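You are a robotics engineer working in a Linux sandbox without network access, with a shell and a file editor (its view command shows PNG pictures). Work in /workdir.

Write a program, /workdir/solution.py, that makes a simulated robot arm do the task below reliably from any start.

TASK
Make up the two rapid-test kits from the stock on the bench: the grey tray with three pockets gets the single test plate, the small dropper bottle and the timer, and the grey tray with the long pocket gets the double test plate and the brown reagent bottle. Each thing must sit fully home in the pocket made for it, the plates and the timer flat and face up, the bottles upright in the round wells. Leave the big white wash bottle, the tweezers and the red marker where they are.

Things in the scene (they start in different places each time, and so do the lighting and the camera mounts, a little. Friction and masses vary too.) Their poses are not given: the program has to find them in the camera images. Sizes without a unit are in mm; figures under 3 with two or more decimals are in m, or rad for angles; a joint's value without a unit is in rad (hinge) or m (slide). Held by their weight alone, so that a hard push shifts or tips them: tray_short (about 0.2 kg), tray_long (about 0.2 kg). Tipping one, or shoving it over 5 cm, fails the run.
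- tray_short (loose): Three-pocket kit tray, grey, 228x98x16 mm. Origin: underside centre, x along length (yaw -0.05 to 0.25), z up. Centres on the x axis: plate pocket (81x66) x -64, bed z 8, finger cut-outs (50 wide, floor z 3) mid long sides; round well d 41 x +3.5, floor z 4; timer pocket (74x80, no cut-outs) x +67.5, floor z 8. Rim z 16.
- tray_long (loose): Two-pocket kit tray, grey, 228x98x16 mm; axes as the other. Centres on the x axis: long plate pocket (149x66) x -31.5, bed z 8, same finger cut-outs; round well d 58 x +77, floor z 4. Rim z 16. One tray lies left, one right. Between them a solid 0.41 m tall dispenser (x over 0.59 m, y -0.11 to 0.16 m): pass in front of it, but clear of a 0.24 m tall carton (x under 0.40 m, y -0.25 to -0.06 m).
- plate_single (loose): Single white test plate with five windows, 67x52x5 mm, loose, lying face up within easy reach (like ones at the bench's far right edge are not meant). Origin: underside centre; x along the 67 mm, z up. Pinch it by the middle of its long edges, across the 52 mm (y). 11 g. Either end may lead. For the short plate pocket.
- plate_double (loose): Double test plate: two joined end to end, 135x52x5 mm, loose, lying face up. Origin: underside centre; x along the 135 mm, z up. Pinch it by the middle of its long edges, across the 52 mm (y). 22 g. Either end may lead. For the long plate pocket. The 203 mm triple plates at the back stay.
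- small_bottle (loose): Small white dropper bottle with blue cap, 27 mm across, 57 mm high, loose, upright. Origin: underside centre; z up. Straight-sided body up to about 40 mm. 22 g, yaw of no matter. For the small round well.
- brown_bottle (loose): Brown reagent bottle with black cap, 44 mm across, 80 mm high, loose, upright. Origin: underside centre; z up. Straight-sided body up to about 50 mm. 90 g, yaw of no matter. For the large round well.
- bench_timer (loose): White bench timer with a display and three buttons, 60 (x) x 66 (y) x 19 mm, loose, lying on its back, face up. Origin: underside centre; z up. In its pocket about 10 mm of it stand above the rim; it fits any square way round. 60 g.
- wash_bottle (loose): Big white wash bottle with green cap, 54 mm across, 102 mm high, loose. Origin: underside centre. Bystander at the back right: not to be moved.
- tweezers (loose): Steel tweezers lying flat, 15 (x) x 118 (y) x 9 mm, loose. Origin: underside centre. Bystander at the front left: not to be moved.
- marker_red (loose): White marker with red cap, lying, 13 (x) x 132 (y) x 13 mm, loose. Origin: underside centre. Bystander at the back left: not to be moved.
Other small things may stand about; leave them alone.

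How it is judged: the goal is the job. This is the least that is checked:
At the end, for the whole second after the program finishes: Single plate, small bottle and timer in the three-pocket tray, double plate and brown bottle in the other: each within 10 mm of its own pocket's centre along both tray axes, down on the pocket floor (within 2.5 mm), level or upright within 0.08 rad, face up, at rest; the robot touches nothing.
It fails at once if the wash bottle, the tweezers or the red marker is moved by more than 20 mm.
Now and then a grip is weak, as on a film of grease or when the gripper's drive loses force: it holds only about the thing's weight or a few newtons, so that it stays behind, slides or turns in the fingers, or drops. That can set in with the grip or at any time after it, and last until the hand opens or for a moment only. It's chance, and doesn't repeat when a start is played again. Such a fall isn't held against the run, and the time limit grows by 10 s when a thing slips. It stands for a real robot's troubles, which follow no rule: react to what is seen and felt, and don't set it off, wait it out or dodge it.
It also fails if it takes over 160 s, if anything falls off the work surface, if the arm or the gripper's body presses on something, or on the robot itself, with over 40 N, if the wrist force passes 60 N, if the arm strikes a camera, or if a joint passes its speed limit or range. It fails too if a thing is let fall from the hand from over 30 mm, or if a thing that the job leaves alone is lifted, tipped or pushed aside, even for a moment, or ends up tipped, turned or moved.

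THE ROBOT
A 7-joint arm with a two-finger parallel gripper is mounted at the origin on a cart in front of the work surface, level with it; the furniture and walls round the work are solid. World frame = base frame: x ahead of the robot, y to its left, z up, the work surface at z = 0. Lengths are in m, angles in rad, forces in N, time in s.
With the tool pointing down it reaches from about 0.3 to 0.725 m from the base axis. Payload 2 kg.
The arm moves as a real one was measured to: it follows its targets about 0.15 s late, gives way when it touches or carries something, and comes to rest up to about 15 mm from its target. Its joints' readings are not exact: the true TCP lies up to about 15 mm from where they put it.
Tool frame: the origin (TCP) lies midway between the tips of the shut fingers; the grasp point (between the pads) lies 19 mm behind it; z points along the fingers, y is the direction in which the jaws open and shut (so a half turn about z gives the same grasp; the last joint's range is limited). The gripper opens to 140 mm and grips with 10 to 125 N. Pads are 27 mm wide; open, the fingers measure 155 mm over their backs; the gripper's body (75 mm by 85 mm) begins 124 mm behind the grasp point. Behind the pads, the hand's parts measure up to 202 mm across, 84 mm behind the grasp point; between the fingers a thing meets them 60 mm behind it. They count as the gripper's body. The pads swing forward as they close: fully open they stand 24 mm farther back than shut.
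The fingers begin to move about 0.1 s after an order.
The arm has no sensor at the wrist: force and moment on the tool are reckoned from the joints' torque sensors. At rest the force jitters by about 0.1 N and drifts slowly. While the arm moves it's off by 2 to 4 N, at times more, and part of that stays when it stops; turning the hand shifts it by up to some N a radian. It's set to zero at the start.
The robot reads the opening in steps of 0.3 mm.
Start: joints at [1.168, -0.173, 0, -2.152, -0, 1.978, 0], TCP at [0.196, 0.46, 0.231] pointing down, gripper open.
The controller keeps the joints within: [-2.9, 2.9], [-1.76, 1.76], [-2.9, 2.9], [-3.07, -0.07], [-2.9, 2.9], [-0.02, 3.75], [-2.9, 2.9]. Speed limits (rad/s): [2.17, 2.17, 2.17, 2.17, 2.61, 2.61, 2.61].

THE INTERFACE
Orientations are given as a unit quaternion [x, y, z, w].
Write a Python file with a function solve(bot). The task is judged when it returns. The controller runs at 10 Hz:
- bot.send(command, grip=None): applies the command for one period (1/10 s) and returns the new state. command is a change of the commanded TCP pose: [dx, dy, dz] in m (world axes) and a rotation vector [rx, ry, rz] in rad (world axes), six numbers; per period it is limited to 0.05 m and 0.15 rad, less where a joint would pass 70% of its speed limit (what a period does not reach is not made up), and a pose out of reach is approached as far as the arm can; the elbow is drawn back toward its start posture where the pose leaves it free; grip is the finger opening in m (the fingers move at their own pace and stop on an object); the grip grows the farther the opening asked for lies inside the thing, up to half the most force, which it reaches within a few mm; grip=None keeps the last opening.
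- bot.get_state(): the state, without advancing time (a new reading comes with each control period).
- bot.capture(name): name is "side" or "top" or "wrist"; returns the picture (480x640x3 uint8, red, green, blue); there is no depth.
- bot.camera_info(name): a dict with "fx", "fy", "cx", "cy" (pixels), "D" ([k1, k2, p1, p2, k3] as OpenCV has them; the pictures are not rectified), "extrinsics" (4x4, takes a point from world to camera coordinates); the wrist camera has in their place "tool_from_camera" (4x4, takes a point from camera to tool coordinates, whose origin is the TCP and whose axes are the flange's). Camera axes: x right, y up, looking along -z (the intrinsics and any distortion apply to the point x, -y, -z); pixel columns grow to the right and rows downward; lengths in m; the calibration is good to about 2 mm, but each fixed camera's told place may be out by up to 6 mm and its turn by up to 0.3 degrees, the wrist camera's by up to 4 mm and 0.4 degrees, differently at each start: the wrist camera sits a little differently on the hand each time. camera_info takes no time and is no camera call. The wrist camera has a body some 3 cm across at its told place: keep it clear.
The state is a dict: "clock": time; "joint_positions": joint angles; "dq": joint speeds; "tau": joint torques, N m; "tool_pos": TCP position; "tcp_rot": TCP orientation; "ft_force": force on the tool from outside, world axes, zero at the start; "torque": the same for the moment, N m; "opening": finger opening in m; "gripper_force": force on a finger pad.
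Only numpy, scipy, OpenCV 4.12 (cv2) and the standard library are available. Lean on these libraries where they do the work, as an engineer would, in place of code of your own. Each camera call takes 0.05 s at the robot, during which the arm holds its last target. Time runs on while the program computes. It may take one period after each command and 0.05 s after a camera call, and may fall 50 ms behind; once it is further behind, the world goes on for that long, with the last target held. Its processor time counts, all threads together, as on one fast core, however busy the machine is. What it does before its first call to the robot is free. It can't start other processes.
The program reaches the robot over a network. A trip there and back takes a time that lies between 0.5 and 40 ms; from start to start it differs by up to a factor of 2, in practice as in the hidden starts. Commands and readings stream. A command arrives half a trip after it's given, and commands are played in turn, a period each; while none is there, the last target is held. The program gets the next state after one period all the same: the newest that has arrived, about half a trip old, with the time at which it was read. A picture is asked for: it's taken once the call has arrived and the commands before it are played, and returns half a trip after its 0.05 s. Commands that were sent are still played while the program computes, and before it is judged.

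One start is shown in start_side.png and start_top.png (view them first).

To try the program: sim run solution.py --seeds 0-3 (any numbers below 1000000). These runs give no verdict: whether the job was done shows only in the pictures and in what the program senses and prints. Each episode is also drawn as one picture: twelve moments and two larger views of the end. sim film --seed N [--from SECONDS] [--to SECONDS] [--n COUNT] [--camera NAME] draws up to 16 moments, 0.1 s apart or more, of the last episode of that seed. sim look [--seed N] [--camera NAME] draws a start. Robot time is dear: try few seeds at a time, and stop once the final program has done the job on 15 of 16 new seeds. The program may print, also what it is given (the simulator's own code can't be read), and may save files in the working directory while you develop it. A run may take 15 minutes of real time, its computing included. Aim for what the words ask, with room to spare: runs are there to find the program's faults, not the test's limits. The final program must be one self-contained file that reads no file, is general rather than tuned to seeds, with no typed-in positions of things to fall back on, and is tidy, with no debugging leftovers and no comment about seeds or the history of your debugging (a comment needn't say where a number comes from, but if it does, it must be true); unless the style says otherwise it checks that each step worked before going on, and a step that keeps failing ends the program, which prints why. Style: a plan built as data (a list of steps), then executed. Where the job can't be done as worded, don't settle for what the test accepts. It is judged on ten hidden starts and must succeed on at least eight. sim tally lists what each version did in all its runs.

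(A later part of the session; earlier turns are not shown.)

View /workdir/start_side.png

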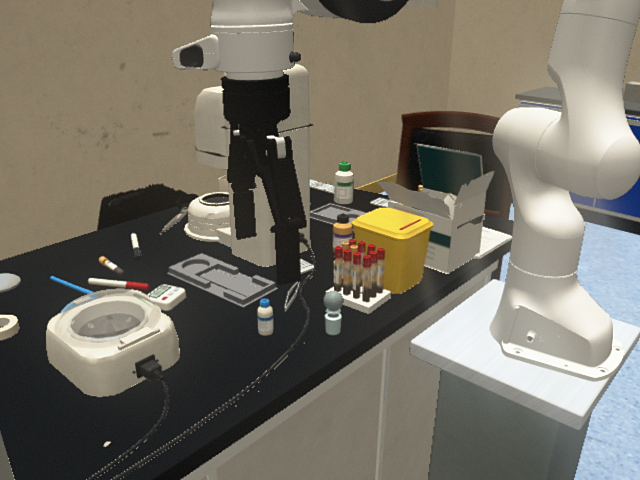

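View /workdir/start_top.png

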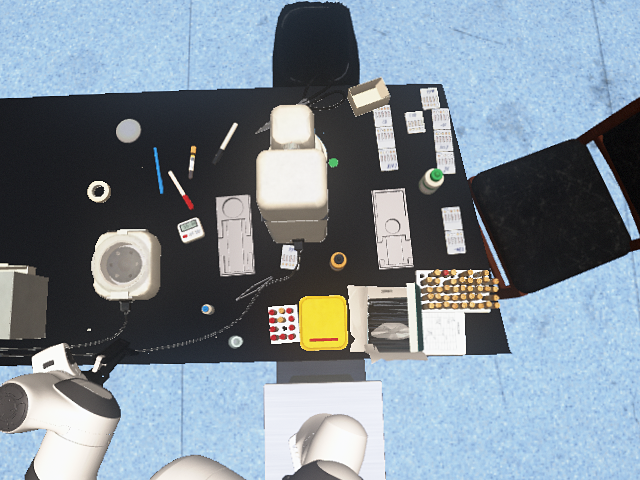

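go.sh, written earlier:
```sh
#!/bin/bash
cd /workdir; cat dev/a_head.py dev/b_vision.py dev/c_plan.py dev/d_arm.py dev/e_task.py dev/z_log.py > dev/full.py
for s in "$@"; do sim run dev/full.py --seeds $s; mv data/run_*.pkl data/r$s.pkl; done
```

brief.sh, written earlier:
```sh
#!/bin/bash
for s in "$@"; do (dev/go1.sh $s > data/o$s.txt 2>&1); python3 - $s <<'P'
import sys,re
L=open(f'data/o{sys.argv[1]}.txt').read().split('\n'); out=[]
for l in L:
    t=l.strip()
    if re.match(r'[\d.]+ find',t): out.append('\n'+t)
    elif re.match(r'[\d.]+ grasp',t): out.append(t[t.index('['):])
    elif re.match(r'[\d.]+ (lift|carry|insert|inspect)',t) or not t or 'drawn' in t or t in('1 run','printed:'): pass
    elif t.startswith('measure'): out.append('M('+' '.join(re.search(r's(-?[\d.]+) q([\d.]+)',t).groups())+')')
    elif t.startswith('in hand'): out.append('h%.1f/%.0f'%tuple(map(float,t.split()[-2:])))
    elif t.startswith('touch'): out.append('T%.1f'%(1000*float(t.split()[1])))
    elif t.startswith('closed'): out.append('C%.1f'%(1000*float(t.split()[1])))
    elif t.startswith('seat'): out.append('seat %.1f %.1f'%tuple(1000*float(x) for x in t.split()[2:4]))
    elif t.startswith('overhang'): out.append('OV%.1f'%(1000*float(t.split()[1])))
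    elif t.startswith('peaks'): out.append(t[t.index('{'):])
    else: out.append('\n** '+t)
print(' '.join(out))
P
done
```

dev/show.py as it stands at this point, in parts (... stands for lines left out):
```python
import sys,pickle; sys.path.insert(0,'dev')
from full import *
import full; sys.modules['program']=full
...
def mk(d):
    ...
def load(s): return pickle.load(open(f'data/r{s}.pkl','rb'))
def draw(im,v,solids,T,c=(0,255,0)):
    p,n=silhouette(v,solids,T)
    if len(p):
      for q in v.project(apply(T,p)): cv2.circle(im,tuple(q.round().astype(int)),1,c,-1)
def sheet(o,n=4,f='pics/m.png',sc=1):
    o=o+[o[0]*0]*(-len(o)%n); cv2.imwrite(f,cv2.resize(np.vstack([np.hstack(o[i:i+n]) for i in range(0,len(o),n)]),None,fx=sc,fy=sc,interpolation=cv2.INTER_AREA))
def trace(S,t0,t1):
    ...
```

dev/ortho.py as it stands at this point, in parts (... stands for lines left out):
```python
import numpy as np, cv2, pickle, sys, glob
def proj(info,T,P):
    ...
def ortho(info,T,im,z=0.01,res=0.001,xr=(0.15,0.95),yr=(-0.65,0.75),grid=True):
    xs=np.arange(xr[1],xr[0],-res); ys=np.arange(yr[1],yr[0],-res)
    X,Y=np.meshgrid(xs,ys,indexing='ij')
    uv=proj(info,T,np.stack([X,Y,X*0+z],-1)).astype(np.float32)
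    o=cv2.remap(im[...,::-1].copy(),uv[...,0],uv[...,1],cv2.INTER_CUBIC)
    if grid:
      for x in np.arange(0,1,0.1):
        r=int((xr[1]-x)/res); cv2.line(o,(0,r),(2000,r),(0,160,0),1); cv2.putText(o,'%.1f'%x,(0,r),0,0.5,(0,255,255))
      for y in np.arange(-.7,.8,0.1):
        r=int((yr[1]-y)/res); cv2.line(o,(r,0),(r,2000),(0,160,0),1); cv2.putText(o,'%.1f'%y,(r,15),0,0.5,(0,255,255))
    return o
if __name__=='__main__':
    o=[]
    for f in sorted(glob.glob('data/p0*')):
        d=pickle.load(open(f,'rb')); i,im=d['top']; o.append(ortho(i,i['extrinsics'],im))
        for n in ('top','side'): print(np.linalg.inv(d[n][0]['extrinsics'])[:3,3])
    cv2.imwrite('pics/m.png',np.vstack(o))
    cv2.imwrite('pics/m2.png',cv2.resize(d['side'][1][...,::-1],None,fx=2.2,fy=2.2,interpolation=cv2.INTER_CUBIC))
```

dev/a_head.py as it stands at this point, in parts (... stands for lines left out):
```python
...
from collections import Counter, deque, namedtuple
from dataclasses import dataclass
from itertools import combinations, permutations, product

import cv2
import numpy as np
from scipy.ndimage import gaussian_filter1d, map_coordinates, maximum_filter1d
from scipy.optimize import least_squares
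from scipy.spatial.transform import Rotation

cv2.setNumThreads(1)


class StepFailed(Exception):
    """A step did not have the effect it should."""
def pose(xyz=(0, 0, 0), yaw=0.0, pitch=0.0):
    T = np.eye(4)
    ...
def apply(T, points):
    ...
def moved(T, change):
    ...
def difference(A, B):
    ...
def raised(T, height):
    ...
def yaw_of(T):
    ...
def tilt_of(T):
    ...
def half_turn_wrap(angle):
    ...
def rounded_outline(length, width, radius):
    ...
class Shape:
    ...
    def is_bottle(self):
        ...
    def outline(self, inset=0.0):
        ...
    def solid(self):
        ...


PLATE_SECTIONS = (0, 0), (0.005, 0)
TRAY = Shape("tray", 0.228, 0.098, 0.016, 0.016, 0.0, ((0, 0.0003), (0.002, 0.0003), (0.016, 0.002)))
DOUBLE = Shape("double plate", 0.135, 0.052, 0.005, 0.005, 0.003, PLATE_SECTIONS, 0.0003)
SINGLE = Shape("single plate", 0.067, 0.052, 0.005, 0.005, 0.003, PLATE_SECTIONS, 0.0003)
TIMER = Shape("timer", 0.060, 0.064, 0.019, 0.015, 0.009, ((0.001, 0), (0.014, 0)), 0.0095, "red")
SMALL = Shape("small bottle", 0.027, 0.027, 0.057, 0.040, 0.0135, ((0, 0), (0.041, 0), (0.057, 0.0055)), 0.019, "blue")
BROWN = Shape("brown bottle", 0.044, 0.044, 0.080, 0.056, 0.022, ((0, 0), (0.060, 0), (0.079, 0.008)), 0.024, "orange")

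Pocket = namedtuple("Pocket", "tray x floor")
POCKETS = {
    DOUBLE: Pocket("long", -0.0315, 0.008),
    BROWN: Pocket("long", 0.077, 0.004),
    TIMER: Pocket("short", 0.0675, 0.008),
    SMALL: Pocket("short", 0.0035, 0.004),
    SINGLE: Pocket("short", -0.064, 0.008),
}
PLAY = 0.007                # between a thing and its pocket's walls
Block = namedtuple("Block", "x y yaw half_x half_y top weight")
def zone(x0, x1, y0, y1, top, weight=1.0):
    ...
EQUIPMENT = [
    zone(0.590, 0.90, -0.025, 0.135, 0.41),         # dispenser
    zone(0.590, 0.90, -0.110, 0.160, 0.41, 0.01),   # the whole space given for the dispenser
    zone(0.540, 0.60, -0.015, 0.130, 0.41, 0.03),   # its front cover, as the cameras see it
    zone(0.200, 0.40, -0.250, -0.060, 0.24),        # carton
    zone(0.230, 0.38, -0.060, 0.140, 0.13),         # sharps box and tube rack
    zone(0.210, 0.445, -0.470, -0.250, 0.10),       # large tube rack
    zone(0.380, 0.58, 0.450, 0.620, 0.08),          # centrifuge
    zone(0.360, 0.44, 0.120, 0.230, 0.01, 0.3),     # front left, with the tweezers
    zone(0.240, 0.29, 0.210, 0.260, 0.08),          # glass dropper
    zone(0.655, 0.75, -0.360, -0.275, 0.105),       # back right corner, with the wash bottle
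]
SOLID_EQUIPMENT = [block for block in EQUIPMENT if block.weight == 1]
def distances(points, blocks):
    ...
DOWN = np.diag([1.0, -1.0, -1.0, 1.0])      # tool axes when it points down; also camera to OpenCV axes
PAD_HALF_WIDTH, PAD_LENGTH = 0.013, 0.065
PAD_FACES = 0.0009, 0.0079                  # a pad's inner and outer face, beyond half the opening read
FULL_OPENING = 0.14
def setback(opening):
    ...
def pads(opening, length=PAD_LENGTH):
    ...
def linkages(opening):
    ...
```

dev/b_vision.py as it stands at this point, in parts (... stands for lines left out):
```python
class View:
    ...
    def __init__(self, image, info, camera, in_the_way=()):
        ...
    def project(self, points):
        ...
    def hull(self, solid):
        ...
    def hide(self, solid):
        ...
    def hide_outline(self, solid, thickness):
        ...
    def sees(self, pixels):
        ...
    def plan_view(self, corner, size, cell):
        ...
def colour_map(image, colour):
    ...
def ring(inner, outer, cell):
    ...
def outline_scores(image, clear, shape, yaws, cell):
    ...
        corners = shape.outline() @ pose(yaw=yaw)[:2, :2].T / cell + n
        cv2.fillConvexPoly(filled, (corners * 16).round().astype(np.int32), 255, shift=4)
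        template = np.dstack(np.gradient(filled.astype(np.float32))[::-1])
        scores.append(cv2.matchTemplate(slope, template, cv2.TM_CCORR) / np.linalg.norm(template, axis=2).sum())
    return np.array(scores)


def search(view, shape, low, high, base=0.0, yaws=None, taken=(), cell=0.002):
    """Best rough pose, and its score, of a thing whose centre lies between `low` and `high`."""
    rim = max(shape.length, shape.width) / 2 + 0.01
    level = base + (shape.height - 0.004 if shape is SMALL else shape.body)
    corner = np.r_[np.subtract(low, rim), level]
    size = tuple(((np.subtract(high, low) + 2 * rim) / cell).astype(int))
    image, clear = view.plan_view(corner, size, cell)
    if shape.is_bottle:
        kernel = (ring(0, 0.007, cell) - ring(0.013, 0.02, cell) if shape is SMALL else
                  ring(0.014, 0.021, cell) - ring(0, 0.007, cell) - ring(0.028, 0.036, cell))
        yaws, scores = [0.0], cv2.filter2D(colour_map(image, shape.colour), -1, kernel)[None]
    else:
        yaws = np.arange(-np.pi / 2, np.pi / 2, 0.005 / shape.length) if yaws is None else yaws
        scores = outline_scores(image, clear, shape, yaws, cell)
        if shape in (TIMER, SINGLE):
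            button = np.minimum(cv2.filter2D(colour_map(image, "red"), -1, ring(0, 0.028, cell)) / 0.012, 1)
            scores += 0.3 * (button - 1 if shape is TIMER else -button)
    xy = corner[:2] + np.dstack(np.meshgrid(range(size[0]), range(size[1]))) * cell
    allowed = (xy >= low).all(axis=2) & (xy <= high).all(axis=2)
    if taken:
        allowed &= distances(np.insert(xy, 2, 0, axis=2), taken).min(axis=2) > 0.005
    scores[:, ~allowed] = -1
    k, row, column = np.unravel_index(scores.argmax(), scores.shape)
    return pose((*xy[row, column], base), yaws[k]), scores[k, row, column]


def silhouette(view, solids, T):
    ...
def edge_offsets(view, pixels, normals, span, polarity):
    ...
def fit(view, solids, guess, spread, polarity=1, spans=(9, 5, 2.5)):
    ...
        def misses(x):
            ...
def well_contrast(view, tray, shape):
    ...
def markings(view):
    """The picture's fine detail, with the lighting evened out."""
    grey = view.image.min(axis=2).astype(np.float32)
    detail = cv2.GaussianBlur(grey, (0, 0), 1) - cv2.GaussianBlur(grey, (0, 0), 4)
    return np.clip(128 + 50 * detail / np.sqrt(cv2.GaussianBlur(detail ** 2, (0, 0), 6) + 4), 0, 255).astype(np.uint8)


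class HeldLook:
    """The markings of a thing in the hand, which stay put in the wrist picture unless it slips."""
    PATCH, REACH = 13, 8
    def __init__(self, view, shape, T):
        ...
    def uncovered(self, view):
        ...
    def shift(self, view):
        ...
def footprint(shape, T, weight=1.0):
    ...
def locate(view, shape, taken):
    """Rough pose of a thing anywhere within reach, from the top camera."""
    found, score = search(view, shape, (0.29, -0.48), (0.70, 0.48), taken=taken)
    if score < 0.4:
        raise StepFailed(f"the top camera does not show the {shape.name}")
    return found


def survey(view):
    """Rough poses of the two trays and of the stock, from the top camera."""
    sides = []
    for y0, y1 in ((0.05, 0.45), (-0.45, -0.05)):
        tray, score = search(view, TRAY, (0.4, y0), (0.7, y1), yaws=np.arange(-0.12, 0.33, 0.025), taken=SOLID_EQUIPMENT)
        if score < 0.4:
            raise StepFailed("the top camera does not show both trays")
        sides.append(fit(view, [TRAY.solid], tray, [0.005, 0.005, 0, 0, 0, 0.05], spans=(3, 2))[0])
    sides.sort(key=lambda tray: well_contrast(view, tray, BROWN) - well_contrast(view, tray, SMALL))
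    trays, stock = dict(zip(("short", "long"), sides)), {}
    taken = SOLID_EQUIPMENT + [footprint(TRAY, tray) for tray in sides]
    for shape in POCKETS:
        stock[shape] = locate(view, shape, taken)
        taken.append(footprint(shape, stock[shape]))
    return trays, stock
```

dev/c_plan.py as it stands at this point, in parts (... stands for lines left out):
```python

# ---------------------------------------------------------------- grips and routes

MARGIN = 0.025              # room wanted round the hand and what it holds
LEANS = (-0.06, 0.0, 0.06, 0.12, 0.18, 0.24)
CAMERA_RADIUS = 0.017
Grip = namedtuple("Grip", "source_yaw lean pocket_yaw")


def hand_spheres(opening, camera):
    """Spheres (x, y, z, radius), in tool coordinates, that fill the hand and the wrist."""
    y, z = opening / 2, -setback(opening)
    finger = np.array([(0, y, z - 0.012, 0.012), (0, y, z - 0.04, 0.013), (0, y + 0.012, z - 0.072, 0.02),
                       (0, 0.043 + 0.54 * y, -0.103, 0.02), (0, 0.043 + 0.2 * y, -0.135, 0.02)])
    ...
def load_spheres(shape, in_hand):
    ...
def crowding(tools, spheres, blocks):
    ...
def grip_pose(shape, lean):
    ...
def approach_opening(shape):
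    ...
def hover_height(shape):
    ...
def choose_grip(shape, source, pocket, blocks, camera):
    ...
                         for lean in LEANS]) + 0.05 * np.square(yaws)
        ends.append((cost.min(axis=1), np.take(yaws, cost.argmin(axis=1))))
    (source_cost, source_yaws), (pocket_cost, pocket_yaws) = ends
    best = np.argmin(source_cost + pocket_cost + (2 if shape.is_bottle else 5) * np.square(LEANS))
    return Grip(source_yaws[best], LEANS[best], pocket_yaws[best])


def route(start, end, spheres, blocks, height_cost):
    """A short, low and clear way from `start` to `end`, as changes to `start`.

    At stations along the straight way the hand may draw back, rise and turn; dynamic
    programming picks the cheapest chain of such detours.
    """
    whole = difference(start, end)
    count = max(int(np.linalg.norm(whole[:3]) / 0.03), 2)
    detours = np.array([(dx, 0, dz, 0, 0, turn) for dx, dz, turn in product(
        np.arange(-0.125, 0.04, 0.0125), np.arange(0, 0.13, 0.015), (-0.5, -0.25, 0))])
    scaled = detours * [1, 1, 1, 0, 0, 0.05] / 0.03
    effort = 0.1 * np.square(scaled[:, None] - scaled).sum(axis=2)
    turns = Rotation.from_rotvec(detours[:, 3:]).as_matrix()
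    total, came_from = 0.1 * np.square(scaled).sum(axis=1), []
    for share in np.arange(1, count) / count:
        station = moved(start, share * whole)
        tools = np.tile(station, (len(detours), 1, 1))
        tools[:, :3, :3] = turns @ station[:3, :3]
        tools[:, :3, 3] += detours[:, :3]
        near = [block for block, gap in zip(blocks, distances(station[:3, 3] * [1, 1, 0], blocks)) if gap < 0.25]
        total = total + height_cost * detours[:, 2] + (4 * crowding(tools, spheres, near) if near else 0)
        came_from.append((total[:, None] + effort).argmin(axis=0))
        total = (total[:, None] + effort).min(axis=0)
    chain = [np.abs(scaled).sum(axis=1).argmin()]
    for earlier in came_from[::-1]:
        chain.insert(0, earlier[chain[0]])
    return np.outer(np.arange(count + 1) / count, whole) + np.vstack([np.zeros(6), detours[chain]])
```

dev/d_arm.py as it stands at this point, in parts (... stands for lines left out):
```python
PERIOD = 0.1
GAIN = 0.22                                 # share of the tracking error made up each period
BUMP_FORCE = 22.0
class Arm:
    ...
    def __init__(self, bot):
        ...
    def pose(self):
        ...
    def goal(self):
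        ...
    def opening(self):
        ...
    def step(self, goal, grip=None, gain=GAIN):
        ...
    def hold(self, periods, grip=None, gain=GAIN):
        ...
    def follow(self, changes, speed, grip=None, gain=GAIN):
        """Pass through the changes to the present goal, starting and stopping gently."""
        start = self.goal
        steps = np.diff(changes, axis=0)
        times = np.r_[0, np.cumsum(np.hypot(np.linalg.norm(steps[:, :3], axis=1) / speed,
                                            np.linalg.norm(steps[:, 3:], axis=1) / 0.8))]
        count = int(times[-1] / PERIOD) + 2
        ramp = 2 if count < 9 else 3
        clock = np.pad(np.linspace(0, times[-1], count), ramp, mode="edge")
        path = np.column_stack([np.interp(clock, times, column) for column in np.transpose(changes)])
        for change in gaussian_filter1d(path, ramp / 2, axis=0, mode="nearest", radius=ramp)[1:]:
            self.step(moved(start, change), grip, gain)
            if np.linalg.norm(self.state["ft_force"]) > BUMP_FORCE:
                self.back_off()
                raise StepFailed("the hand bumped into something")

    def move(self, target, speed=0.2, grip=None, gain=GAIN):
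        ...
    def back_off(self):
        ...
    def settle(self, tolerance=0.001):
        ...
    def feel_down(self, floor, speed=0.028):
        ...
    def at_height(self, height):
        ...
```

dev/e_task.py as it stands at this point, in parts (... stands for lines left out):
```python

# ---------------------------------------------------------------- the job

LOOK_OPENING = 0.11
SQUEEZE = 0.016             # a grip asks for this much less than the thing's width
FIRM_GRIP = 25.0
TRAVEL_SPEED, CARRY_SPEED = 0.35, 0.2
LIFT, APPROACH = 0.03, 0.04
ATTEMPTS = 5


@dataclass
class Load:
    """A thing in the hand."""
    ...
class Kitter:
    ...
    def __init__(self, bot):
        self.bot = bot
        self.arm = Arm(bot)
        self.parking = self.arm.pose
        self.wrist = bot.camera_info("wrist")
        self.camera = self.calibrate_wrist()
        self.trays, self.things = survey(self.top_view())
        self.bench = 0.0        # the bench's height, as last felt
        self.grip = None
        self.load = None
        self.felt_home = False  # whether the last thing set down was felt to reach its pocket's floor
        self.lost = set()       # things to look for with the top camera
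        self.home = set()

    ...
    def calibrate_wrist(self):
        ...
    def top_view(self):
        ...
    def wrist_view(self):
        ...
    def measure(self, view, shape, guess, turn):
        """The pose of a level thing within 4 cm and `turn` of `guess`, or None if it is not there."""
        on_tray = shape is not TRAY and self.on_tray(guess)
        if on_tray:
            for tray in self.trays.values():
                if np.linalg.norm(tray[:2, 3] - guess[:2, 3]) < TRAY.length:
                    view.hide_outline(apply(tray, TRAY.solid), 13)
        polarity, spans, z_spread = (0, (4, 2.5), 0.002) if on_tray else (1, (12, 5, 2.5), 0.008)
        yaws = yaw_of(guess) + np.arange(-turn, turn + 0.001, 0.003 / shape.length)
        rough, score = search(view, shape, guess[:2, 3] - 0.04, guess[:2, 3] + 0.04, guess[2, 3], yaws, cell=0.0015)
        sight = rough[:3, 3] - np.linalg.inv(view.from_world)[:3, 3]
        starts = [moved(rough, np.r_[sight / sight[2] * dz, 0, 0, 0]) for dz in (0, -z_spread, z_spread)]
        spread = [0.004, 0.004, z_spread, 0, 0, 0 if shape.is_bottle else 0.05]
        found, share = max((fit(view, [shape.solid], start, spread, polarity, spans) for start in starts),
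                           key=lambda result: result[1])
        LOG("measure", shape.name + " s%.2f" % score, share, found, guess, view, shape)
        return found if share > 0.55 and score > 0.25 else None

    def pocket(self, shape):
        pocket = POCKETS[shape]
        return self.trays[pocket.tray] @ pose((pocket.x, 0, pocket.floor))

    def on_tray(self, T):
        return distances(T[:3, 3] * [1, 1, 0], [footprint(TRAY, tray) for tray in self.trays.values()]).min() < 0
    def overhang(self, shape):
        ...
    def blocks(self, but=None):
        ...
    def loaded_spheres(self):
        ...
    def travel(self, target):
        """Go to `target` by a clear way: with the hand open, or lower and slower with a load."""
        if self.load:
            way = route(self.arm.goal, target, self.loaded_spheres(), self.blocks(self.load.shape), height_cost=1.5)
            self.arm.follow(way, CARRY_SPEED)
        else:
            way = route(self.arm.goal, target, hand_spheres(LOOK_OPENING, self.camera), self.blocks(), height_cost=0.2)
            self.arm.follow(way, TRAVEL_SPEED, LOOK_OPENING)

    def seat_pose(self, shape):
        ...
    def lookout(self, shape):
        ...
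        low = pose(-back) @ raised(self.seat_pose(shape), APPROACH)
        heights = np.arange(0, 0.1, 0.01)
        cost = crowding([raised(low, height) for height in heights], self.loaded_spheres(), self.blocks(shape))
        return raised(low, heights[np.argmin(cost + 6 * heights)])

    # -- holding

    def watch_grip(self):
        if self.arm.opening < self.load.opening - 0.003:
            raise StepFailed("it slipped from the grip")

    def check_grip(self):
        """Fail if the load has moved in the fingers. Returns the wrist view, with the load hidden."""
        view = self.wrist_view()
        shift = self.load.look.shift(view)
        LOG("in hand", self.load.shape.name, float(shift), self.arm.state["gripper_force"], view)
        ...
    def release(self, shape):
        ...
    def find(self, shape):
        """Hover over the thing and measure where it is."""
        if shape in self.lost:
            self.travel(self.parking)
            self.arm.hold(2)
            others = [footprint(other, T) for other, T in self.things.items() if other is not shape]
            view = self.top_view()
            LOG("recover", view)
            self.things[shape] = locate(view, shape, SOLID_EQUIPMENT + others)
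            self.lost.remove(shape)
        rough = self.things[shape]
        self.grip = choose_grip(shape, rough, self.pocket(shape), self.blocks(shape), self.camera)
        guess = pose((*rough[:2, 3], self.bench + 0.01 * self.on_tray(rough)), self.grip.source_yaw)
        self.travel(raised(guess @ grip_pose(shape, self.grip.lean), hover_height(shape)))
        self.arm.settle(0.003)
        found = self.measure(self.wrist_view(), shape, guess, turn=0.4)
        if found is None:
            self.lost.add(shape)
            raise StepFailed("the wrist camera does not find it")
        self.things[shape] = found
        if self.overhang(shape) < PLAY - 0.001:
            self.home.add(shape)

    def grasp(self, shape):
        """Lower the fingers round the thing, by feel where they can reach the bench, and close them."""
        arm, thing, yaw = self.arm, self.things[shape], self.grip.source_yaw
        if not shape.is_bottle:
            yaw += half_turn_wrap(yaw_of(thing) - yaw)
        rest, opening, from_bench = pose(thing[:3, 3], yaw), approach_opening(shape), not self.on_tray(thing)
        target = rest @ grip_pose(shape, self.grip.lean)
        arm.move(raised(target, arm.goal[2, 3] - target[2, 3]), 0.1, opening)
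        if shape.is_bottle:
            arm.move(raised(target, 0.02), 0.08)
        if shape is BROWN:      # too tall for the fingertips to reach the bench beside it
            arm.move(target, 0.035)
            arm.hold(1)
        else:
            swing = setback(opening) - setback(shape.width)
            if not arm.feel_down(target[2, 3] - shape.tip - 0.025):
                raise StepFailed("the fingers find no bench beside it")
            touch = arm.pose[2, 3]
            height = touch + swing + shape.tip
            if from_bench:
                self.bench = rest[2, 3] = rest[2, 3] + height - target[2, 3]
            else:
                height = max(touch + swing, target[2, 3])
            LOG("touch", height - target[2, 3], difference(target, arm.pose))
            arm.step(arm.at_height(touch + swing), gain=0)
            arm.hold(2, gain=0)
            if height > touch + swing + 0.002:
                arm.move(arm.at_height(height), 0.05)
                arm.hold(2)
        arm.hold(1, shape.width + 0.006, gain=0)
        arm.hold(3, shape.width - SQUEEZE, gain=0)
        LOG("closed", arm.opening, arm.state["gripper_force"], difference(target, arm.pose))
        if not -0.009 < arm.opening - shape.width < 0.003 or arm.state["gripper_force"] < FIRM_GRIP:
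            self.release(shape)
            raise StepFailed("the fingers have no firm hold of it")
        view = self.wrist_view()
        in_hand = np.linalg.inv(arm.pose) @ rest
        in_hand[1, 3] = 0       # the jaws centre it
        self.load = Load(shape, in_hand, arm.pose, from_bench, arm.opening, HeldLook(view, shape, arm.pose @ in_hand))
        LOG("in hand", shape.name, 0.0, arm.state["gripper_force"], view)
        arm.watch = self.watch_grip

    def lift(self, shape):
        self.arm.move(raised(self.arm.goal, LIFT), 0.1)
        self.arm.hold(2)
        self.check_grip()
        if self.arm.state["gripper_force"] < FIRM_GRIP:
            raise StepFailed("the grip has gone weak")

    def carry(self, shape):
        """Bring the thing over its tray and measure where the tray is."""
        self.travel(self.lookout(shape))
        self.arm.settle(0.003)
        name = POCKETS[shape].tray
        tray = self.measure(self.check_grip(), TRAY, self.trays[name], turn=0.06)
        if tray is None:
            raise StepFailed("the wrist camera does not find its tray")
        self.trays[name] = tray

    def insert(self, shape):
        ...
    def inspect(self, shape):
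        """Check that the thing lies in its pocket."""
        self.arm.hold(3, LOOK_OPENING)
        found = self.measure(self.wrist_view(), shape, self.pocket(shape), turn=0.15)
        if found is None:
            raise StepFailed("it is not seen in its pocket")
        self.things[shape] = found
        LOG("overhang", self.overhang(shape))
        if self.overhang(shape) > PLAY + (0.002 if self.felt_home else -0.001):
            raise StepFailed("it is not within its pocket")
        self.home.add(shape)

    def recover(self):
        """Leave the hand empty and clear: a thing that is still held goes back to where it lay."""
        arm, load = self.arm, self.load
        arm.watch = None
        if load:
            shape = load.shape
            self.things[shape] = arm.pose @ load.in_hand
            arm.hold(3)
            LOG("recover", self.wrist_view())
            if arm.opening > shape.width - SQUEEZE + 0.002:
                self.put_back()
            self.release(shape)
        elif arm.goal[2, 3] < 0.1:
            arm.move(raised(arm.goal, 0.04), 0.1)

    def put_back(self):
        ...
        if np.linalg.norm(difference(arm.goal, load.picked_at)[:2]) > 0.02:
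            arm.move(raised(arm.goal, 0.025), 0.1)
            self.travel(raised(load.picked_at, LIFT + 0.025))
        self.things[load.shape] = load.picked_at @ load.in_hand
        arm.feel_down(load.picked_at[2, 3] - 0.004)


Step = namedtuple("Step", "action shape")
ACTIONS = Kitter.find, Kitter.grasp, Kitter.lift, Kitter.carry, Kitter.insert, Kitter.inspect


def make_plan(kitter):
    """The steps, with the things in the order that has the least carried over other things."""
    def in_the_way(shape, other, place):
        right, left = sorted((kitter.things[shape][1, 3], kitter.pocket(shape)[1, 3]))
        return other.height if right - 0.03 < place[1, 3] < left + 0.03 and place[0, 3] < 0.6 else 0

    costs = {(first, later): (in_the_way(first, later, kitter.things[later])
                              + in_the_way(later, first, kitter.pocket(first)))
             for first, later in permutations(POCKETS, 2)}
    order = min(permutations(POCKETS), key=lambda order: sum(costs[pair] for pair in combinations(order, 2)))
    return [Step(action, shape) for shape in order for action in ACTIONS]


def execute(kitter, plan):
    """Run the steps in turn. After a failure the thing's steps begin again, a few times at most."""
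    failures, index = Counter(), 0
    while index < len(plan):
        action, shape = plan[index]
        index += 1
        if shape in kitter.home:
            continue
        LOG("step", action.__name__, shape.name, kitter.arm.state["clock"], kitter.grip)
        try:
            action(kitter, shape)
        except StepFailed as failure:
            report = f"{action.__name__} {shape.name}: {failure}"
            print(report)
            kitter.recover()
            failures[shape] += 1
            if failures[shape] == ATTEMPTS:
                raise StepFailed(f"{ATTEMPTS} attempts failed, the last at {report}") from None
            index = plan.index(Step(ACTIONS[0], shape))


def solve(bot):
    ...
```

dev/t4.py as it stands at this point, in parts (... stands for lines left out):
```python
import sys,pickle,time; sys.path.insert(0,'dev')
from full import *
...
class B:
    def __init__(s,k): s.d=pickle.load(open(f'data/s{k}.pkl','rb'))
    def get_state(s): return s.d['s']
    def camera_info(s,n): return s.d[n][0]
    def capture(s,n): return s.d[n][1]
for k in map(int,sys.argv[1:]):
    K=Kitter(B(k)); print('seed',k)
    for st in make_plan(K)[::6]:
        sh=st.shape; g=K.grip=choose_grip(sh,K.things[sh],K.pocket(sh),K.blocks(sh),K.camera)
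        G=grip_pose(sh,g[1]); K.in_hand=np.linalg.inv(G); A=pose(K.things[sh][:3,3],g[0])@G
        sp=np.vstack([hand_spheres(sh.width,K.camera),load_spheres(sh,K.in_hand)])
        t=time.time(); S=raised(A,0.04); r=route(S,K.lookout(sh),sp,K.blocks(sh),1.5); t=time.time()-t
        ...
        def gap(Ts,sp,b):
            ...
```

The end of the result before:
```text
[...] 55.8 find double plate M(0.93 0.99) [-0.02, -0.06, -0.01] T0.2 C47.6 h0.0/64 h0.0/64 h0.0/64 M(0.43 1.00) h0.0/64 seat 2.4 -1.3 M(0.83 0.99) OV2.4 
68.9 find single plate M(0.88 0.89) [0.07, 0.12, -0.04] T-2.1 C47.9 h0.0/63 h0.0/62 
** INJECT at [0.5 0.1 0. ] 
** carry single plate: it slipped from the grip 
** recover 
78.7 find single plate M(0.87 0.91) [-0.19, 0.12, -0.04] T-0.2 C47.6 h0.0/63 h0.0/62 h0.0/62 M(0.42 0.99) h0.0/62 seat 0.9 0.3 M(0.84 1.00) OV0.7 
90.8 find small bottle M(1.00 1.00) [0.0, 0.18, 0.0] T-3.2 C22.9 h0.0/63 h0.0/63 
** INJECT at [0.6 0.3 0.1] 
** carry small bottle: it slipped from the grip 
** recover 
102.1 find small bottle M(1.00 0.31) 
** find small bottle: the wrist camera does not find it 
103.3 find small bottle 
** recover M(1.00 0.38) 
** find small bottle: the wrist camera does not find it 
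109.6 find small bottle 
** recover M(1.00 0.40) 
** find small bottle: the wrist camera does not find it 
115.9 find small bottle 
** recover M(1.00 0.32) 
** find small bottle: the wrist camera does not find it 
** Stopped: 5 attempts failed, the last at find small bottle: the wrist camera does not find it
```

```bash
cd /workdir; python3 dev/show.py 11 trace 35.5 39 | cut -d']' -f1,2,4,5| sed 's/\[[^]]*\]//'; python3 dev/show.py 11 all 34 41; cp pics/m.png pics/m2.png;  python3 dev/show.py 11 all 98 111; python3 -c "
import cv2,numpy as np; cv2.imwrite('pics/m.png',np.vstack([cv2.imread('pics/m2.png'),cv2.imread('pics/m.png')]))"; python3 - <<'E'
import sys; sys.path.insert(0,'dev')
from show import *
for s in (4,5,6,7,9,10,11):
    S=load(s)[1]; prev=0
    for c,st,g in S:
        f=st['gripper_force']
        if g is None and (prev>50 and f<45 or 1<prev<45 and f>50): print(s,'%.1f'%st['clock'],'%.0f->%.0f'%(prev,f),'%.1f'%(st['opening']*1e3))
        prev=f
E
```

View /workdir/pics/m.png

```text
35.56  [373.2 322.7  34.4] [-2.6  3.4  1.2] 66.0 0.0 None
35.66  [373.5 322.9  32.2] [-2.5  3.4 -0.5] 66.0 0.0 None
35.76  [373.7 322.9  31.3] [-2.1  1.2  0.2] 66.0 0.0 None
35.86  [373.9 323.   31.3] [-2.3  1.5  0.8] 66.0 0.0 0.049999999999999996
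35.96  [373.9 323.1  31.3] [-2.5  1.1  0.6] 51.2 0.0 0.027999999999999997
36.06  [374.6 323.7  32.1] [-1.7  1.5  1.6] 40.3 61.4 0.027999999999999997
36.16  [374.6 323.6  31.9] [-1.8 -0.5  1.4] 40.3 61.7 0.027999999999999997
36.34  [374.5 323.5  31.7] [-2.6  1.3 -0.1] 42.6 11.3 None
36.44  [374.4 323.5  31.7] [-2.4  1.  -0.1] 42.8 6.1 None
36.54  [374.4 323.5  31.6] [-2.3  1.  -0.1] 42.8 6.0 None
36.64  [374.7 323.8  31.9] [-2.2  1.8 -0.8] 42.8 5.9 None
36.74  [376.9 326.   35.4] [-2.6  0.1 -1.8] 42.8 5.3 None
36.84  [380.6 329.2  43.5] [-2.9  0.7 -1.6] 42.8 3.8 None
36.94  [381.9 329.2  52.6] [-3.1  1.  -1.6] 42.3 5.6 None
37.04  [380.8 326.9  59.7] [-2.1  3.2 -0.2] 42.1 5.9 None
37.14  [378.8 324.1  63.3] [-3.6  0.9  0.9] 41.6 5.9 None
37.32  [376.7 322.9  63.9] [-1.8  1.8  3. ] 41.3 6.0 None
37.42  [376.3 323.1  63.9] [-1.2  2.7  2. ] 41.3 5.9 None
37.52  [376.1 323.2  63.8] [-1.6  2.2  1.9] 41.3 5.9 None
37.69  [375.6 323.2  63.6] [-1.   3.1  2.6] 41.3 6.1 None
37.79  [375.  323.   63.2] [-0.7  2.5  2.9] 41.3 6.9 None
37.89  [373.5 322.1  61.8] [-2.4  1.3  5. ] 41.3 10.0 None
37.99  [371.4 320.4  58.6] [-2.7  2.   1.8] 42.1 6.1 None
38.09  [369.3 318.2  54. ] [-2.9  3.7  2.1] 42.3 6.0 None
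38.19  [367.6 316.3  49.4] [-2.1  3.4  1.2] 42.3 6.4 None
38.29  [367.1 315.9  45.9] [-1.4  2.2  0.7] 42.6 6.0 None
38.39  [367.8 316.9  43.4] [-3.3  0.7  2.5] 42.6 6.0 None
38.49  [369.2 318.5  41.3] [-3.8  0.9  2.7] 42.6 6.0 None
38.59  [370.3 320.2  39.1] [-1.3 -1.4  1.7] 42.6 6.0 None
38.69  [370.9 321.4  36.4] [-2.   0.8  1.8] 42.6 6.0 None
38.79  [371.2 322.2  33.3] [-1.5  1.3  2. ] 42.8 6.0 None
38.89  [371.2 322.7  30. ] [-2.6 -0.1  4.6] 42.8 6.0 None
38.99  [371.2 323.1  27. ] [-2.9  0.4  2. ] 42.8 6.0 None
4 71.6 62->11 25.5
5 12.2 62->10 42.6
5 19.3 9->62 40.3
6 55.4 63->13 24.9
6 55.6 2->67 22.2
11 36.3 62->11 42.6
11 100.6 53->35 12.6
```

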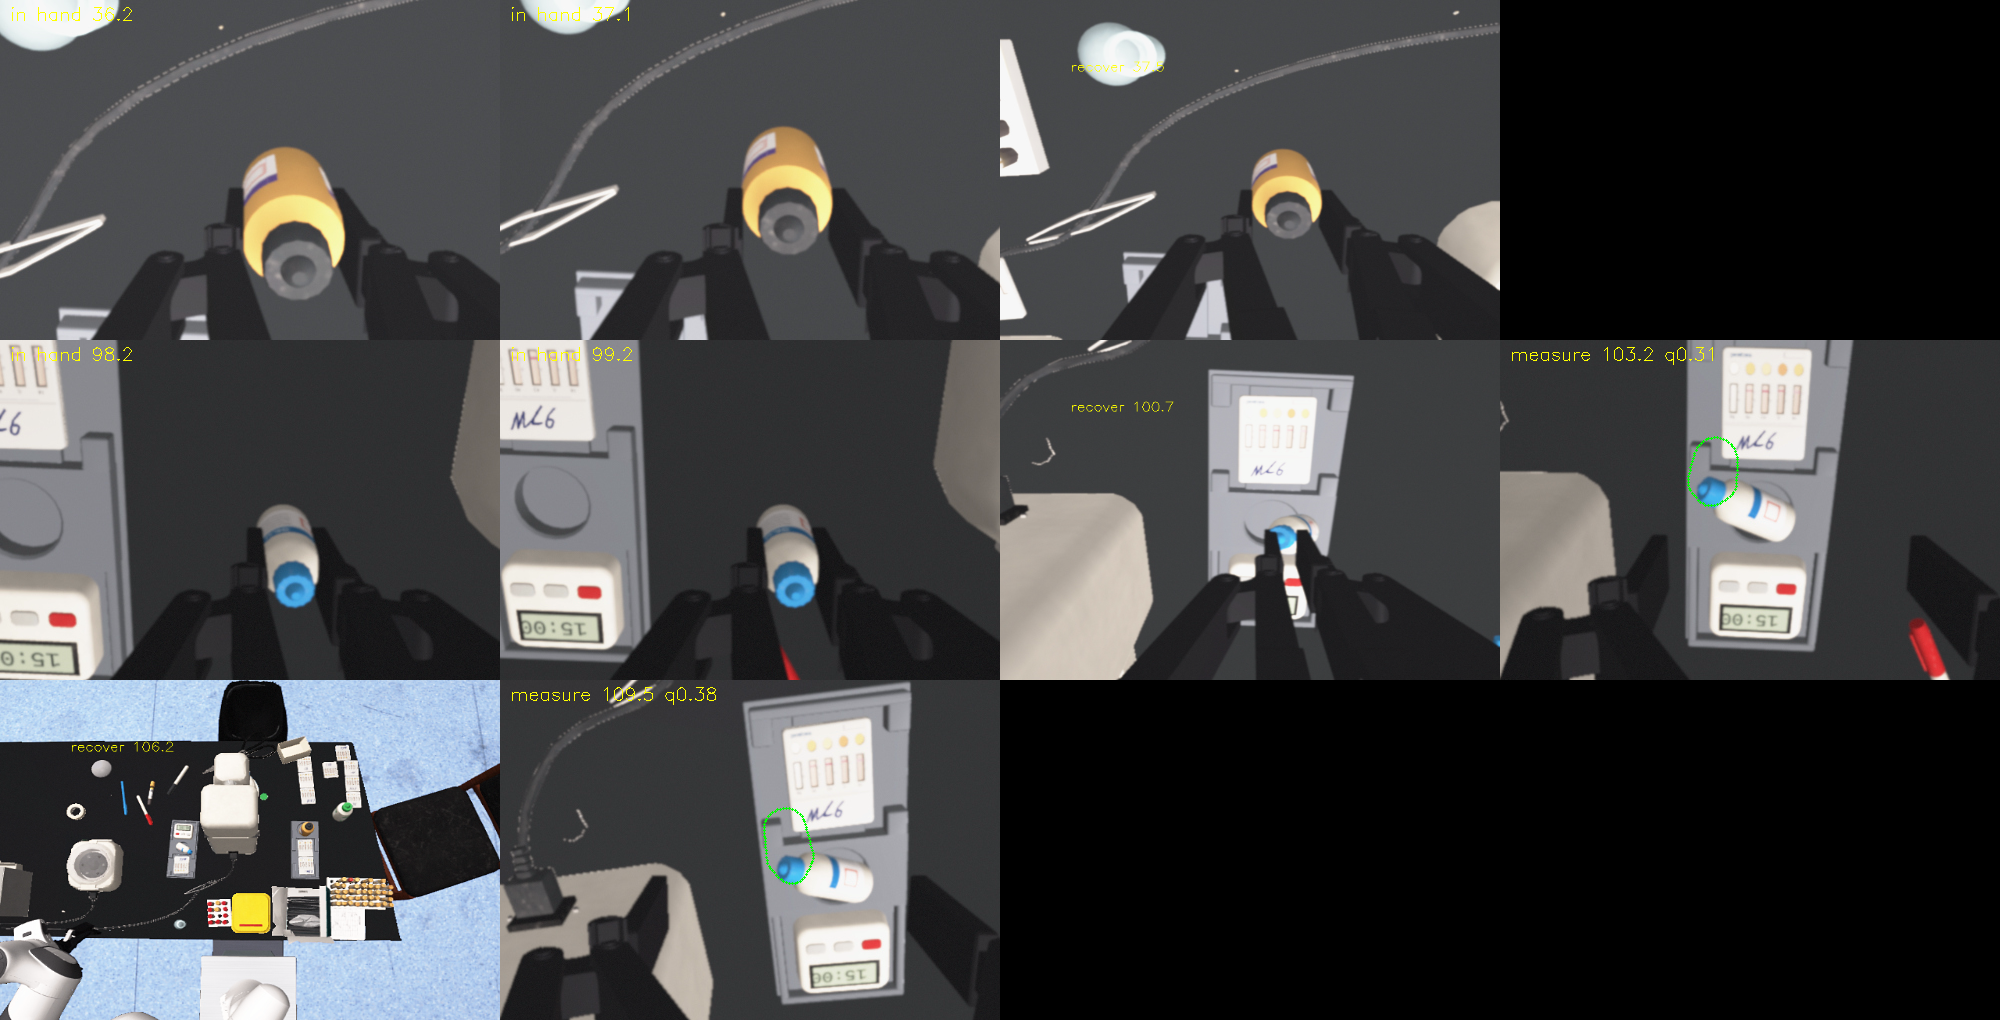

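```bash
cd /workdir; python3 - <<'E'
def sub(f,*pairs):
    s=open(f).read()
    for a,b in pairs:
        assert a in s,(f,a); s=s.replace(a,b)
    open(f,'w').write(s)
sub('dev/a_head.py',('0.019, "blue"','0.017, "blue"'),('0.024, "orange"','0.022, "orange"'))
sub('dev/b_vision.py',("PATCH, REACH = 13, 8","PATCH, REACH = 13, 16"),
 ("        yaws = np.arange(-np.pi / 2, np.pi / 2, 0.005 / shape.length) if yaws is None else yaws\n",""),
 ("base=0.0, yaws=None, taken=()","base, yaws, taken=()"),
 ("(0.7, y1), yaws=np.arange(-0.12, 0.33, 0.025), taken=SOLID_EQUIPMENT)","(0.7, y1), 0, np.arange(-0.12, 0.33, 0.025), SOLID_EQUIPMENT)"),
 ("    found, score = search(view, shape, (0.29, -0.48), (0.70, 0.48), taken=taken)","    turn = np.pi / 4 if shape is TIMER else np.pi / 2       # the timer fits any square way round\n    yaws = np.arange(-turn, turn, 0.005 / shape.length)\n    found, score = search(view, shape, (0.29, -0.48), (0.70, 0.48), 0, yaws, taken)"))
s=open('dev/c_plan.py').read(); a=s.index("def route(")
s=s[:a]+'''def route(start, end, spheres, blocks, height_cost):
    """A short, low and clear way from `start` to `end`, as changes to `start`.

    At stations along the level line through the lower end the hand may draw back, rise and
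    turn; dynamic programming picks the cheapest chain of such detours.
    """
    whole = difference(start, end)
    count = max(int(np.linalg.norm(whole[:2]) / 0.03), 2)
    line = np.outer(np.arange(count + 1) / count, whole)
    line[:, 2] = min(whole[2], 0)
    detours = np.array([(dx, 0, dz, 0, 0, turn) for dx, dz, turn in product(
        np.arange(-0.125, 0.04, 0.0125), np.arange(0, 0.15, 0.015), (-0.5, -0.25, 0))])
    first, last = -line[:1], whole - line[-1:]

    def effort(before, after):
        return 0.1 * cdist(before * DETOUR_SCALE, after * DETOUR_SCALE, "sqeuclidean")

    turns, between = Rotation.from_rotvec(detours[:, 3:]).as_matrix(), effort(detours, detours)
    arriving, came_from = effort(first, detours), []
    for change in line[1:-1]:
        station = moved(start, change)
        tools = np.tile(station, (len(detours), 1, 1))
        tools[:, :3, :3] = turns @ station[:3, :3]
        tools[:, :3, 3] += detours[:, :3]
        near = [block for block, gap in zip(blocks, distances(station[:3, 3] * [1, 1, 0], blocks)) if gap < 0.25]
        came_from.append(arriving.argmin(axis=0))
        total = arriving.min(axis=0) + height_cost * detours[:, 2] + (4 * crowding(tools, spheres, near) if near else 0)
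        arriving = total[:, None] + between
    chain = [np.argmin(total + effort(detours, last)[:, 0])]
    for earlier in came_from[:0:-1]:
        chain.insert(0, earlier[chain[0]])
    return line + np.vstack([first, detours[chain], last])

'''
s=s.replace('CAMERA_RADIUS = 0.017\n','CAMERA_RADIUS = 0.017\nDETOUR_SCALE = np.array([1, 1, 1, 0, 0, 0.05]) / 0.03\n')
open('dev/c_plan.py','w').write(s)
sub('dev/a_head.py',("from scipy.spatial.transform","from scipy.spatial.distance import cdist\nfrom scipy.spatial.transform"))
sub('dev/d_arm.py',("        start = self.goal\n","        start, limit = self.goal, max(BUMP_FORCE, np.linalg.norm(self.state[\"ft_force\"]) + 8)\n"),('["ft_force"]) > BUMP_FORCE:','["ft_force"]) > limit:'))
s=open('dev/e_task.py').read()
a=s.index("    def recover(self)"); b=s.index('Step = namedtuple')
s=s[:a]+'''    def park(self, _=None):
        """Go back to the start pose, out of the top camera's way."""
        self.travel(self.parking)
        self.arm.hold(2, LOOK_OPENING)

    def recover(self):
        """Leave the hand empty and clear. What is still held is set down here, or else where it lay."""
        arm, load = self.arm, self.load
        arm.watch = None
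        if load is None:
            if arm.goal[2, 3] < 0.1:
                arm.move(raised(arm.goal, 0.04), 0.1)
            return
        arm.hold(2)
        LOG("recover", self.wrist_view())
        if arm.state["gripper_force"] > 1 or arm.opening > load.shape.width - SQUEEZE + 0.002:
            if not self.room_below():
                arm.move(raised(arm.goal, 0.025), 0.1)
                self.travel(raised(load.picked_at, 0.05))
                arm.hold(2)
            arm.feel_down(load.picked_at[2, 3] - 0.004)
        self.things[load.shape] = arm.pose @ load.in_hand
        self.things[load.shape][2, 3] = self.bench + 0.01 * self.on_tray(self.things[load.shape])
        self.release(load.shape)


'''+s[b:]
open('dev/e_task.py','w').write(s)
sub('dev/e_task.py',("LOOK_OPENING = 0.11","LOOK_OPENING = 0.10"),
 ("TRAVEL_SPEED, CARRY_SPEED = 0.35, 0.2\nLIFT, APPROACH = 0.03, 0.04","TRAVEL_SPEED, CARRY_SPEED, BOTTLE_SPEED = 0.35, 0.2, 0.15\nLIFT, APPROACH = 0.02, 0.04"),
 ("height_cost=1.5)\n            self.arm.follow(way, CARRY_SPEED)","height_cost=2)\n            self.arm.follow(way, BOTTLE_SPEED if self.load.shape.is_bottle else CARRY_SPEED)"),
 ("height_cost=0.2)\n            self.arm.follow(way, TRAVEL_SPEED, LOOK_OPENING)","height_cost=0)\n            self.arm.follow(way, TRAVEL_SPEED)"),
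 ("        self.parking = self.arm.pose\n","        self.parking = self.arm.pose\n"),
 ('''    def watch_grip(self):
        if self.arm.opening < self.load.opening - 0.003:
            raise StepFailed("it slipped from the grip")
''','''    def room_below(self):
        """Whether the load can be set down on bare bench below the hand, and be gripped again there."""
        arm, load = self.arm, self.load
        if np.linalg.norm(difference(arm.goal, load.picked_at)[:2]) < 0.01:
            return True
        spheres = np.vstack([hand_spheres(approach_opening(load.shape), self.camera), self.loaded_spheres()])
        return crowding([arm.at_height(load.picked_at[2, 3])], spheres, self.blocks(load.shape))[0] < 0.4

    def watch_grip(self):
        if self.arm.opening < self.load.opening - 0.003:
            raise StepFailed("it slipped from the grip")
        if self.arm.state["gripper_force"] < FIRM_GRIP and self.room_below():
            raise StepFailed("the grip has gone weak")
'''),
 ('''        if self.arm.state["gripper_force"] < FIRM_GRIP:
            raise StepFailed("the grip has gone weak")

    def carry''','''
    def carry'''),
 ("            self.travel(self.parking)\n            self.arm.hold(2)\n            others","            self.park()\n            others"),
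 ('''        self.arm.settle(0.003)
        found = self.measure(self.wrist_view(), shape, guess, turn=0.4)
''','''        self.arm.hold(2, LOOK_OPENING)
        self.arm.settle(0.003)
        view = self.wrist_view()
        if self.on_tray(rough):
            self.measure_tray(view, min(self.trays, key=lambda name: abs(self.trays[name][1, 3] - rough[1, 3])))
        found = self.measure(view, shape, guess, turn=0.4)
'''),
 ('''        name = POCKETS[shape].tray
        tray = self.measure(self.check_grip(), TRAY, self.trays[name], turn=0.06)
        if tray is None:
            raise StepFailed("the wrist camera does not find its tray")
        self.trays[name] = tray
''','''        self.measure_tray(self.check_grip(), POCKETS[shape].tray)
'''),
 ('''    def pocket(self''','''    def measure_tray(self, view, name):
        tray = self.measure(view, TRAY, self.trays[name], turn=0.06)
        if tray is None:
            raise StepFailed(f"the wrist camera does not find the {name} tray")
        self.trays[name] = tray

    def pocket(self'''),
 ("share > 0.55 and score > 0.25","share > 0.55 and score > 0.2"),
 ("if not -0.009 <","if not -0.011 <"),
 ("self.arm.hold(3, LOOK_OPENING)\n        found","self.arm.hold(3, approach_opening(shape))\n        found"),
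 ("for action in ACTIONS]","for action in ACTIONS] + [Step(Kitter.park, None)]"),
 ('action.__name__, shape.name, kitter','action.__name__, shape and shape.name, kitter'),
 ('''f"{action.__name__} {shape.name}: {failure}"''','''f"{action.__name__} {shape.name if shape else 'the arm'}: {failure}"'''),
 ("plan.index(Step(ACTIONS[0], shape))","[step.shape for step in plan].index(shape)"))
E
dev/go.sh; sed -i 's/::6\]/::6][:5]/; s/K.in_hand=np.linalg.inv(G)/K.in_hand=np.linalg.inv(G); K.load=Load(sh,K.in_hand,0,0,0,0)/; s/raised(A,0.04)/raised(A,0.02)/; s/,1.5); t=/,2); t=/' dev/t4.py; python3 dev/t4.py 1 3 12 13 14 15; sed -i 's/(lift|carry|insert|inspect)/(lift|carry|insert|inspect|park)/' dev/brief.sh
```

```text
seed 1
 small bottle  [470. -37.] -> [ 557. -198.] [-0.6, -0.06, 0.0] 0.03s ends [25. 18. 12. 23. 25. 25. 25. 25. 25. 25.] way [25. 25. 12. 25. 25. 25. 25. 25. 25. 25. 25. 25. 25. 25. 25. 25.] zmax 50
 single plate  [488.  77.] -> [ 492. -213.] [-0.0, -0.06, 0.23] 0.05s ends [ 16.  16. -34.  17.  25.  25.  25.  25.  25.  25.] way [ 16.  16. -34.  23.  25.  21.  25.  25.  25.  25.  25.  25.  25.  25.  25.  20.] zmax 50
 timer         [354. 306.] -> [ 620. -183.] [0.38, 0.12, 0.23] 0.10s ends [25. -9. 24. 25. 25. 25. 25. 25. 25. 22.] way [25. 25. 22. 25. 25. 25. 25. 25. 25. 25. 25. 25. 25. 25. 24. 25.] zmax 95
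 brown bottle  [566. 372.] -> [638. 254.] [0.45, 0.12, 0.0] 0.02s ends [25. 13. 25. 25. 25. 25. 24. 25. 25. 25.] way [25. 21. 25. 25. 25. 25. 25. 25. 25. 25. 25. 25. 25. 25. 25. 25.] zmax 50
 double plate  [ 562. -370.] -> [529. 246.] [0.39, 0.12, 0.07] 0.11s ends [25. 25. 25. 25. 25. 25. 25. 25. 25. 25.] way [25. 12. -9. 23. 24. 25. 25. 25. 25. 22. 25. 25. 19. 25. 24. 25.] zmax 95
[[ 563.  549.  547.  545.  544.  542.  528.  514.  512.  510.  496.  482.  481.  479.  477.  476.  474.  485.  496.  506.  530.]
 [-369. -339. -308. -277. -246. -215. -185. -154. -123.  -92.  -62.  -31.   -0.   31.   62.   92.  123.  154.  185.  215.  246.]
 [  20.   20.   35.   65.   95.   95.   95.   80.   65.   65.   65.   35.   20.   20.   20.   35.   35.   50.   50.   50.   48.]
 [ 392.  376.  360.  344.  328.  312.  296.  281.  265.   -1. -267. -283.  -49.  -65.  -81.  -97. -113.  121. -145. -161.   73.]]
seed 3
 brown bottle  [480. -54.] -> [653. 227.] [0.6, -0.06, 0.6] 0.04s ends [23. -2. -0. 24. 25. 25. 25. 25. 25. 25.] way [24.  1.  0. 25. 25. 25. 25. 25. 25. 25. 25. 25. 25. 25. 25. 25.] zmax 50
 timer         [360. 316.] -> [ 632. -213.] [0.21, 0.24, 0.07] 0.10s ends [25. 19. 25. 25. 25. 25. 25. 25. 25. 18.] way [25.  9.  5. 23. 25. 25. 25. 25. 25. 25. 25. 25. 25. 25. 25. 25.] zmax 80
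 double plate  [ 574. -364.] -> [545. 222.] [0.1, 0.12, 0.04] 0.10s ends [25.  9.  9. 25. 25. 25. 25. 25. 25. 25.] way [25.  8. -8. 25. 25. 25. 25. 25. 25. 13. 25. 24. 19. 23. 25. 25.] zmax 80
 single plate  [476.  62.] -> [ 501. -223.] [0.07, -0.06, 0.07] 0.05s ends [ 24.  24. -26.  23.  25.  25.  25.  25.  25.  25.] way [ 24.  24. -26.  23.  25.  24.  25.  25.  25.  25.  25.  25.  25.  25.  25.  25.] zmax 50
 small bottle  [566. 365.] -> [ 568. -218.] [0.0, 0.18, 0.0] 0.09s ends [25. 25. 25. 25. 25. 25. 25. 25. 25. 25.] way [25. 25. 23. 25. 25. 25. 25. 25. 25. 25. 25. 25. 25. 25. 25. 25.] zmax 65
seed 12
 brown bottle  [370. 312.] -> [635. 244.] [0.0, 0.12, -0.15] 0.03s ends [25.  5. 25. 25. 25. 25. 25. 25. 25. 25.] way [25. 22. 25. 25. 25. 25. 25. 25. 25. 25. 25. 25. 25. 25. 25. 25.] zmax 50
 timer         [586. 370.] -> [ 626. -206.] [-0.04, 0.12, 0.01] 0.11s ends [25. 10. 25. 25. 25. 25.  6. 25. 25. 20.] way [25. 25. 16. 25. 25. 25. 22. 25. 25. 25. 25. 23. 25. 25. 23. 25.] zmax 80
 double plate  [ 574. -370.] -> [526. 246.] [0.32, 0.12, -0.02] 0.11s ends [25. 25. 25. 25. 25. 25. 25. 25. 25. 25.] way [ 25.   3. -10.  24.  24.  25.  25.  25.  25.  14.  25.  25.  19.  23.  23.  25.] zmax 80
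 single plate  [492. -57.] -> [ 495. -207.] [-0.15, -0.06, 0.01] 0.02s ends [25. 21.  2. 13. 25. 25. 25. 25. 25. 25.] way [25. 12.  2. 13. 25. 25. 25. 25. 25. 25. 25. 25. 25. 25. 25. 25.] zmax 50
 small bottle  [480.  79.] -> [ 562. -207.] [0.0, 0.18, 0.0] 0.04s ends [25. 25. 25. 25. 25. 25. 25. 25. 25. 25.] way [25. 25.  7. 24. 25. 25. 25. 25. 25. 25. 25. 25. 25. 25. 25. 25.] zmax 50
seed 13
 brown bottle  [362. 326.] -> [662. 241.] [0.0, 0.12, -0.15] 0.03s ends [25.  2. 25. 25. 25. 25. 25. 25. 25. 25.] way [25. 12. 25. 25. 25. 25. 25. 25. 25. 25. 25. 25. 25. 25. 25. 25.] zmax 50
 timer         [590. 372.] -> [ 628. -189.] [0.21, 0.18, 0.03] 0.10s ends [25. -7. 25. 25. 25. 25.  8. 25. 25. 25.] way [25. 25. 16. 23. 25. 25. 24. 25. 25. 25. 25. 24. 25. 25. 23. 25.] zmax 80
 double plate  [ 558. -364.] -> [553. 246.] [-0.02, 0.12, -0.05] 0.11s ends [25. 21. 25. 25. 25. 25. 25. 25. 25. 25.] way [25.  3. -9. 25. 25. 25. 25. 25. 25. 25. 25. 25. 19. 23. 23. 25.] zmax 80
 single plate  [504. -51.] -> [ 497. -193.] [-0.15, -0.06, 0.03] 0.02s ends [20.  8. -8. 19. 25. 25. 25. 25. 25. 25.] way [20.  8. -8. 24. 25. 25. 25. 25. 25. 25. 25. 25. 25. 25. 25. 25.] zmax 50
 small bottle  [492.  89.] -> [ 564. -191.] [0.0, 0.18, 0.0] 0.04s ends [25. 25. 25. 25. 25. 25. 25. 25. 25. 25.] way [25. 25. 16. 25. 25. 25. 25. 25. 25. 25. 25. 25. 25. 25. 25. 25.] zmax 65
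seed 14
 brown bottle  [492.  82.] -> [648. 253.] [-0.15, 0.12, 0.0] 0.02s ends [25. 12. 16. 25. 25. 25. 25. 25. 25. 25.] way [25.  9.  4. 25. 25. 25. 25. 25. 25. 25. 25. 25. 25. 25. 25. 25.] zmax 50
 timer         [580. 370.] -> [ 633. -182.] [0.21, 0.24, 0.21] 0.10s ends [25. -7. 25. 25. 25. 25. 11. 25. 25. 20.] way [25. 14. 11. 23. 25. 25. 25. 25. 25. 25. 25. 25. 25. 25. 25. 25.] zmax 80
 double plate  [ 574. -378.] -> [541. 234.] [0.36, 0.12, 0.17] 0.11s ends [25. 16. 20. 25. 25. 25. 25. 25. 25. 25.] way [ 25.   9. -10.  22.  24.  25.  25.  25.  25.  17.  25.  25.  19.  23.  25.  25.] zmax 65
 single plate  [484. -37.] -> [ 505. -210.] [0.07, -0.06, 0.21] 0.03s ends [ 25.  16. -11.   6.  25.  25.  25.  25.  25.  25.] way [ 25.  -1. -11.   7.  25.  25.  25.  25.  25.  25.  25.  25.  25.  25.  25.  25.] zmax 50
 small bottle  [362. 330.] -> [ 571. -196.] [0.0, 0.18, 0.15] 0.09s ends [25. 25. 25. 25. 25. 25. 25. 25. 25. 25.] way [25. 25.  9. 24. 24. 25. 25. 24. 25. 25. 25. 24. 25. 25. 25. 25.] zmax 50
seed 15
 brown bottle  [502. -40.] -> [ 645. -206.] [-0.45, 0.18, -0.3] 0.03s ends [25. 10.  6. 25. 25. 25. 25. 25. 25. 25.] way [25. 17. -2. 25. 25. 25. 25. 25. 25. 25. 25. 25. 25. 25. 25. 25.] zmax 50
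 double plate  [ 568. -378.] -> [ 537. -212.] [0.06, -0.06, 0.05] 0.02s ends [25. 25. 25. 25. 25. 25. 25. 25. 25. 25.] way [25. 25. 25. 25. 25. 25. 25. 25. 25. 20. 25. 25. 19. 25. 25. 25.] zmax 50
 timer         [354. 312.] -> [638. 240.] [0.3, 0.06, -0.04] 0.04s ends [19. -6. 25. 25. 25. 25. 25. 25. 25. 25.] way [25. 12. 25. 25. 25. 25. 25. 25. 25. 25. 25. 25. 25. 25. 25. 25.] zmax 50
 single plate  [496.  66.] -> [507. 245.] [0.07, 0.12, -0.04] 0.02s ends [25. 25.  2. 25. 25. 25. 25. 25. 25. 25.] way [25. 25.  2. 25. 25. 25. 25. 25. 25. 25. 25. 25. 25. 25. 25. 25.] zmax 50
 small bottle  [588. 369.] -> [574. 242.] [0.0, 0.18, 0.0] 0.02s ends [25. 15. 25. 25. 25. 25. 25. 25. 25. 25.] way [25. 19. 25. 25. 25. 25. 25. 25. 25. 25. 25. 25. 25. 25. 25. 25.] zmax 50
```

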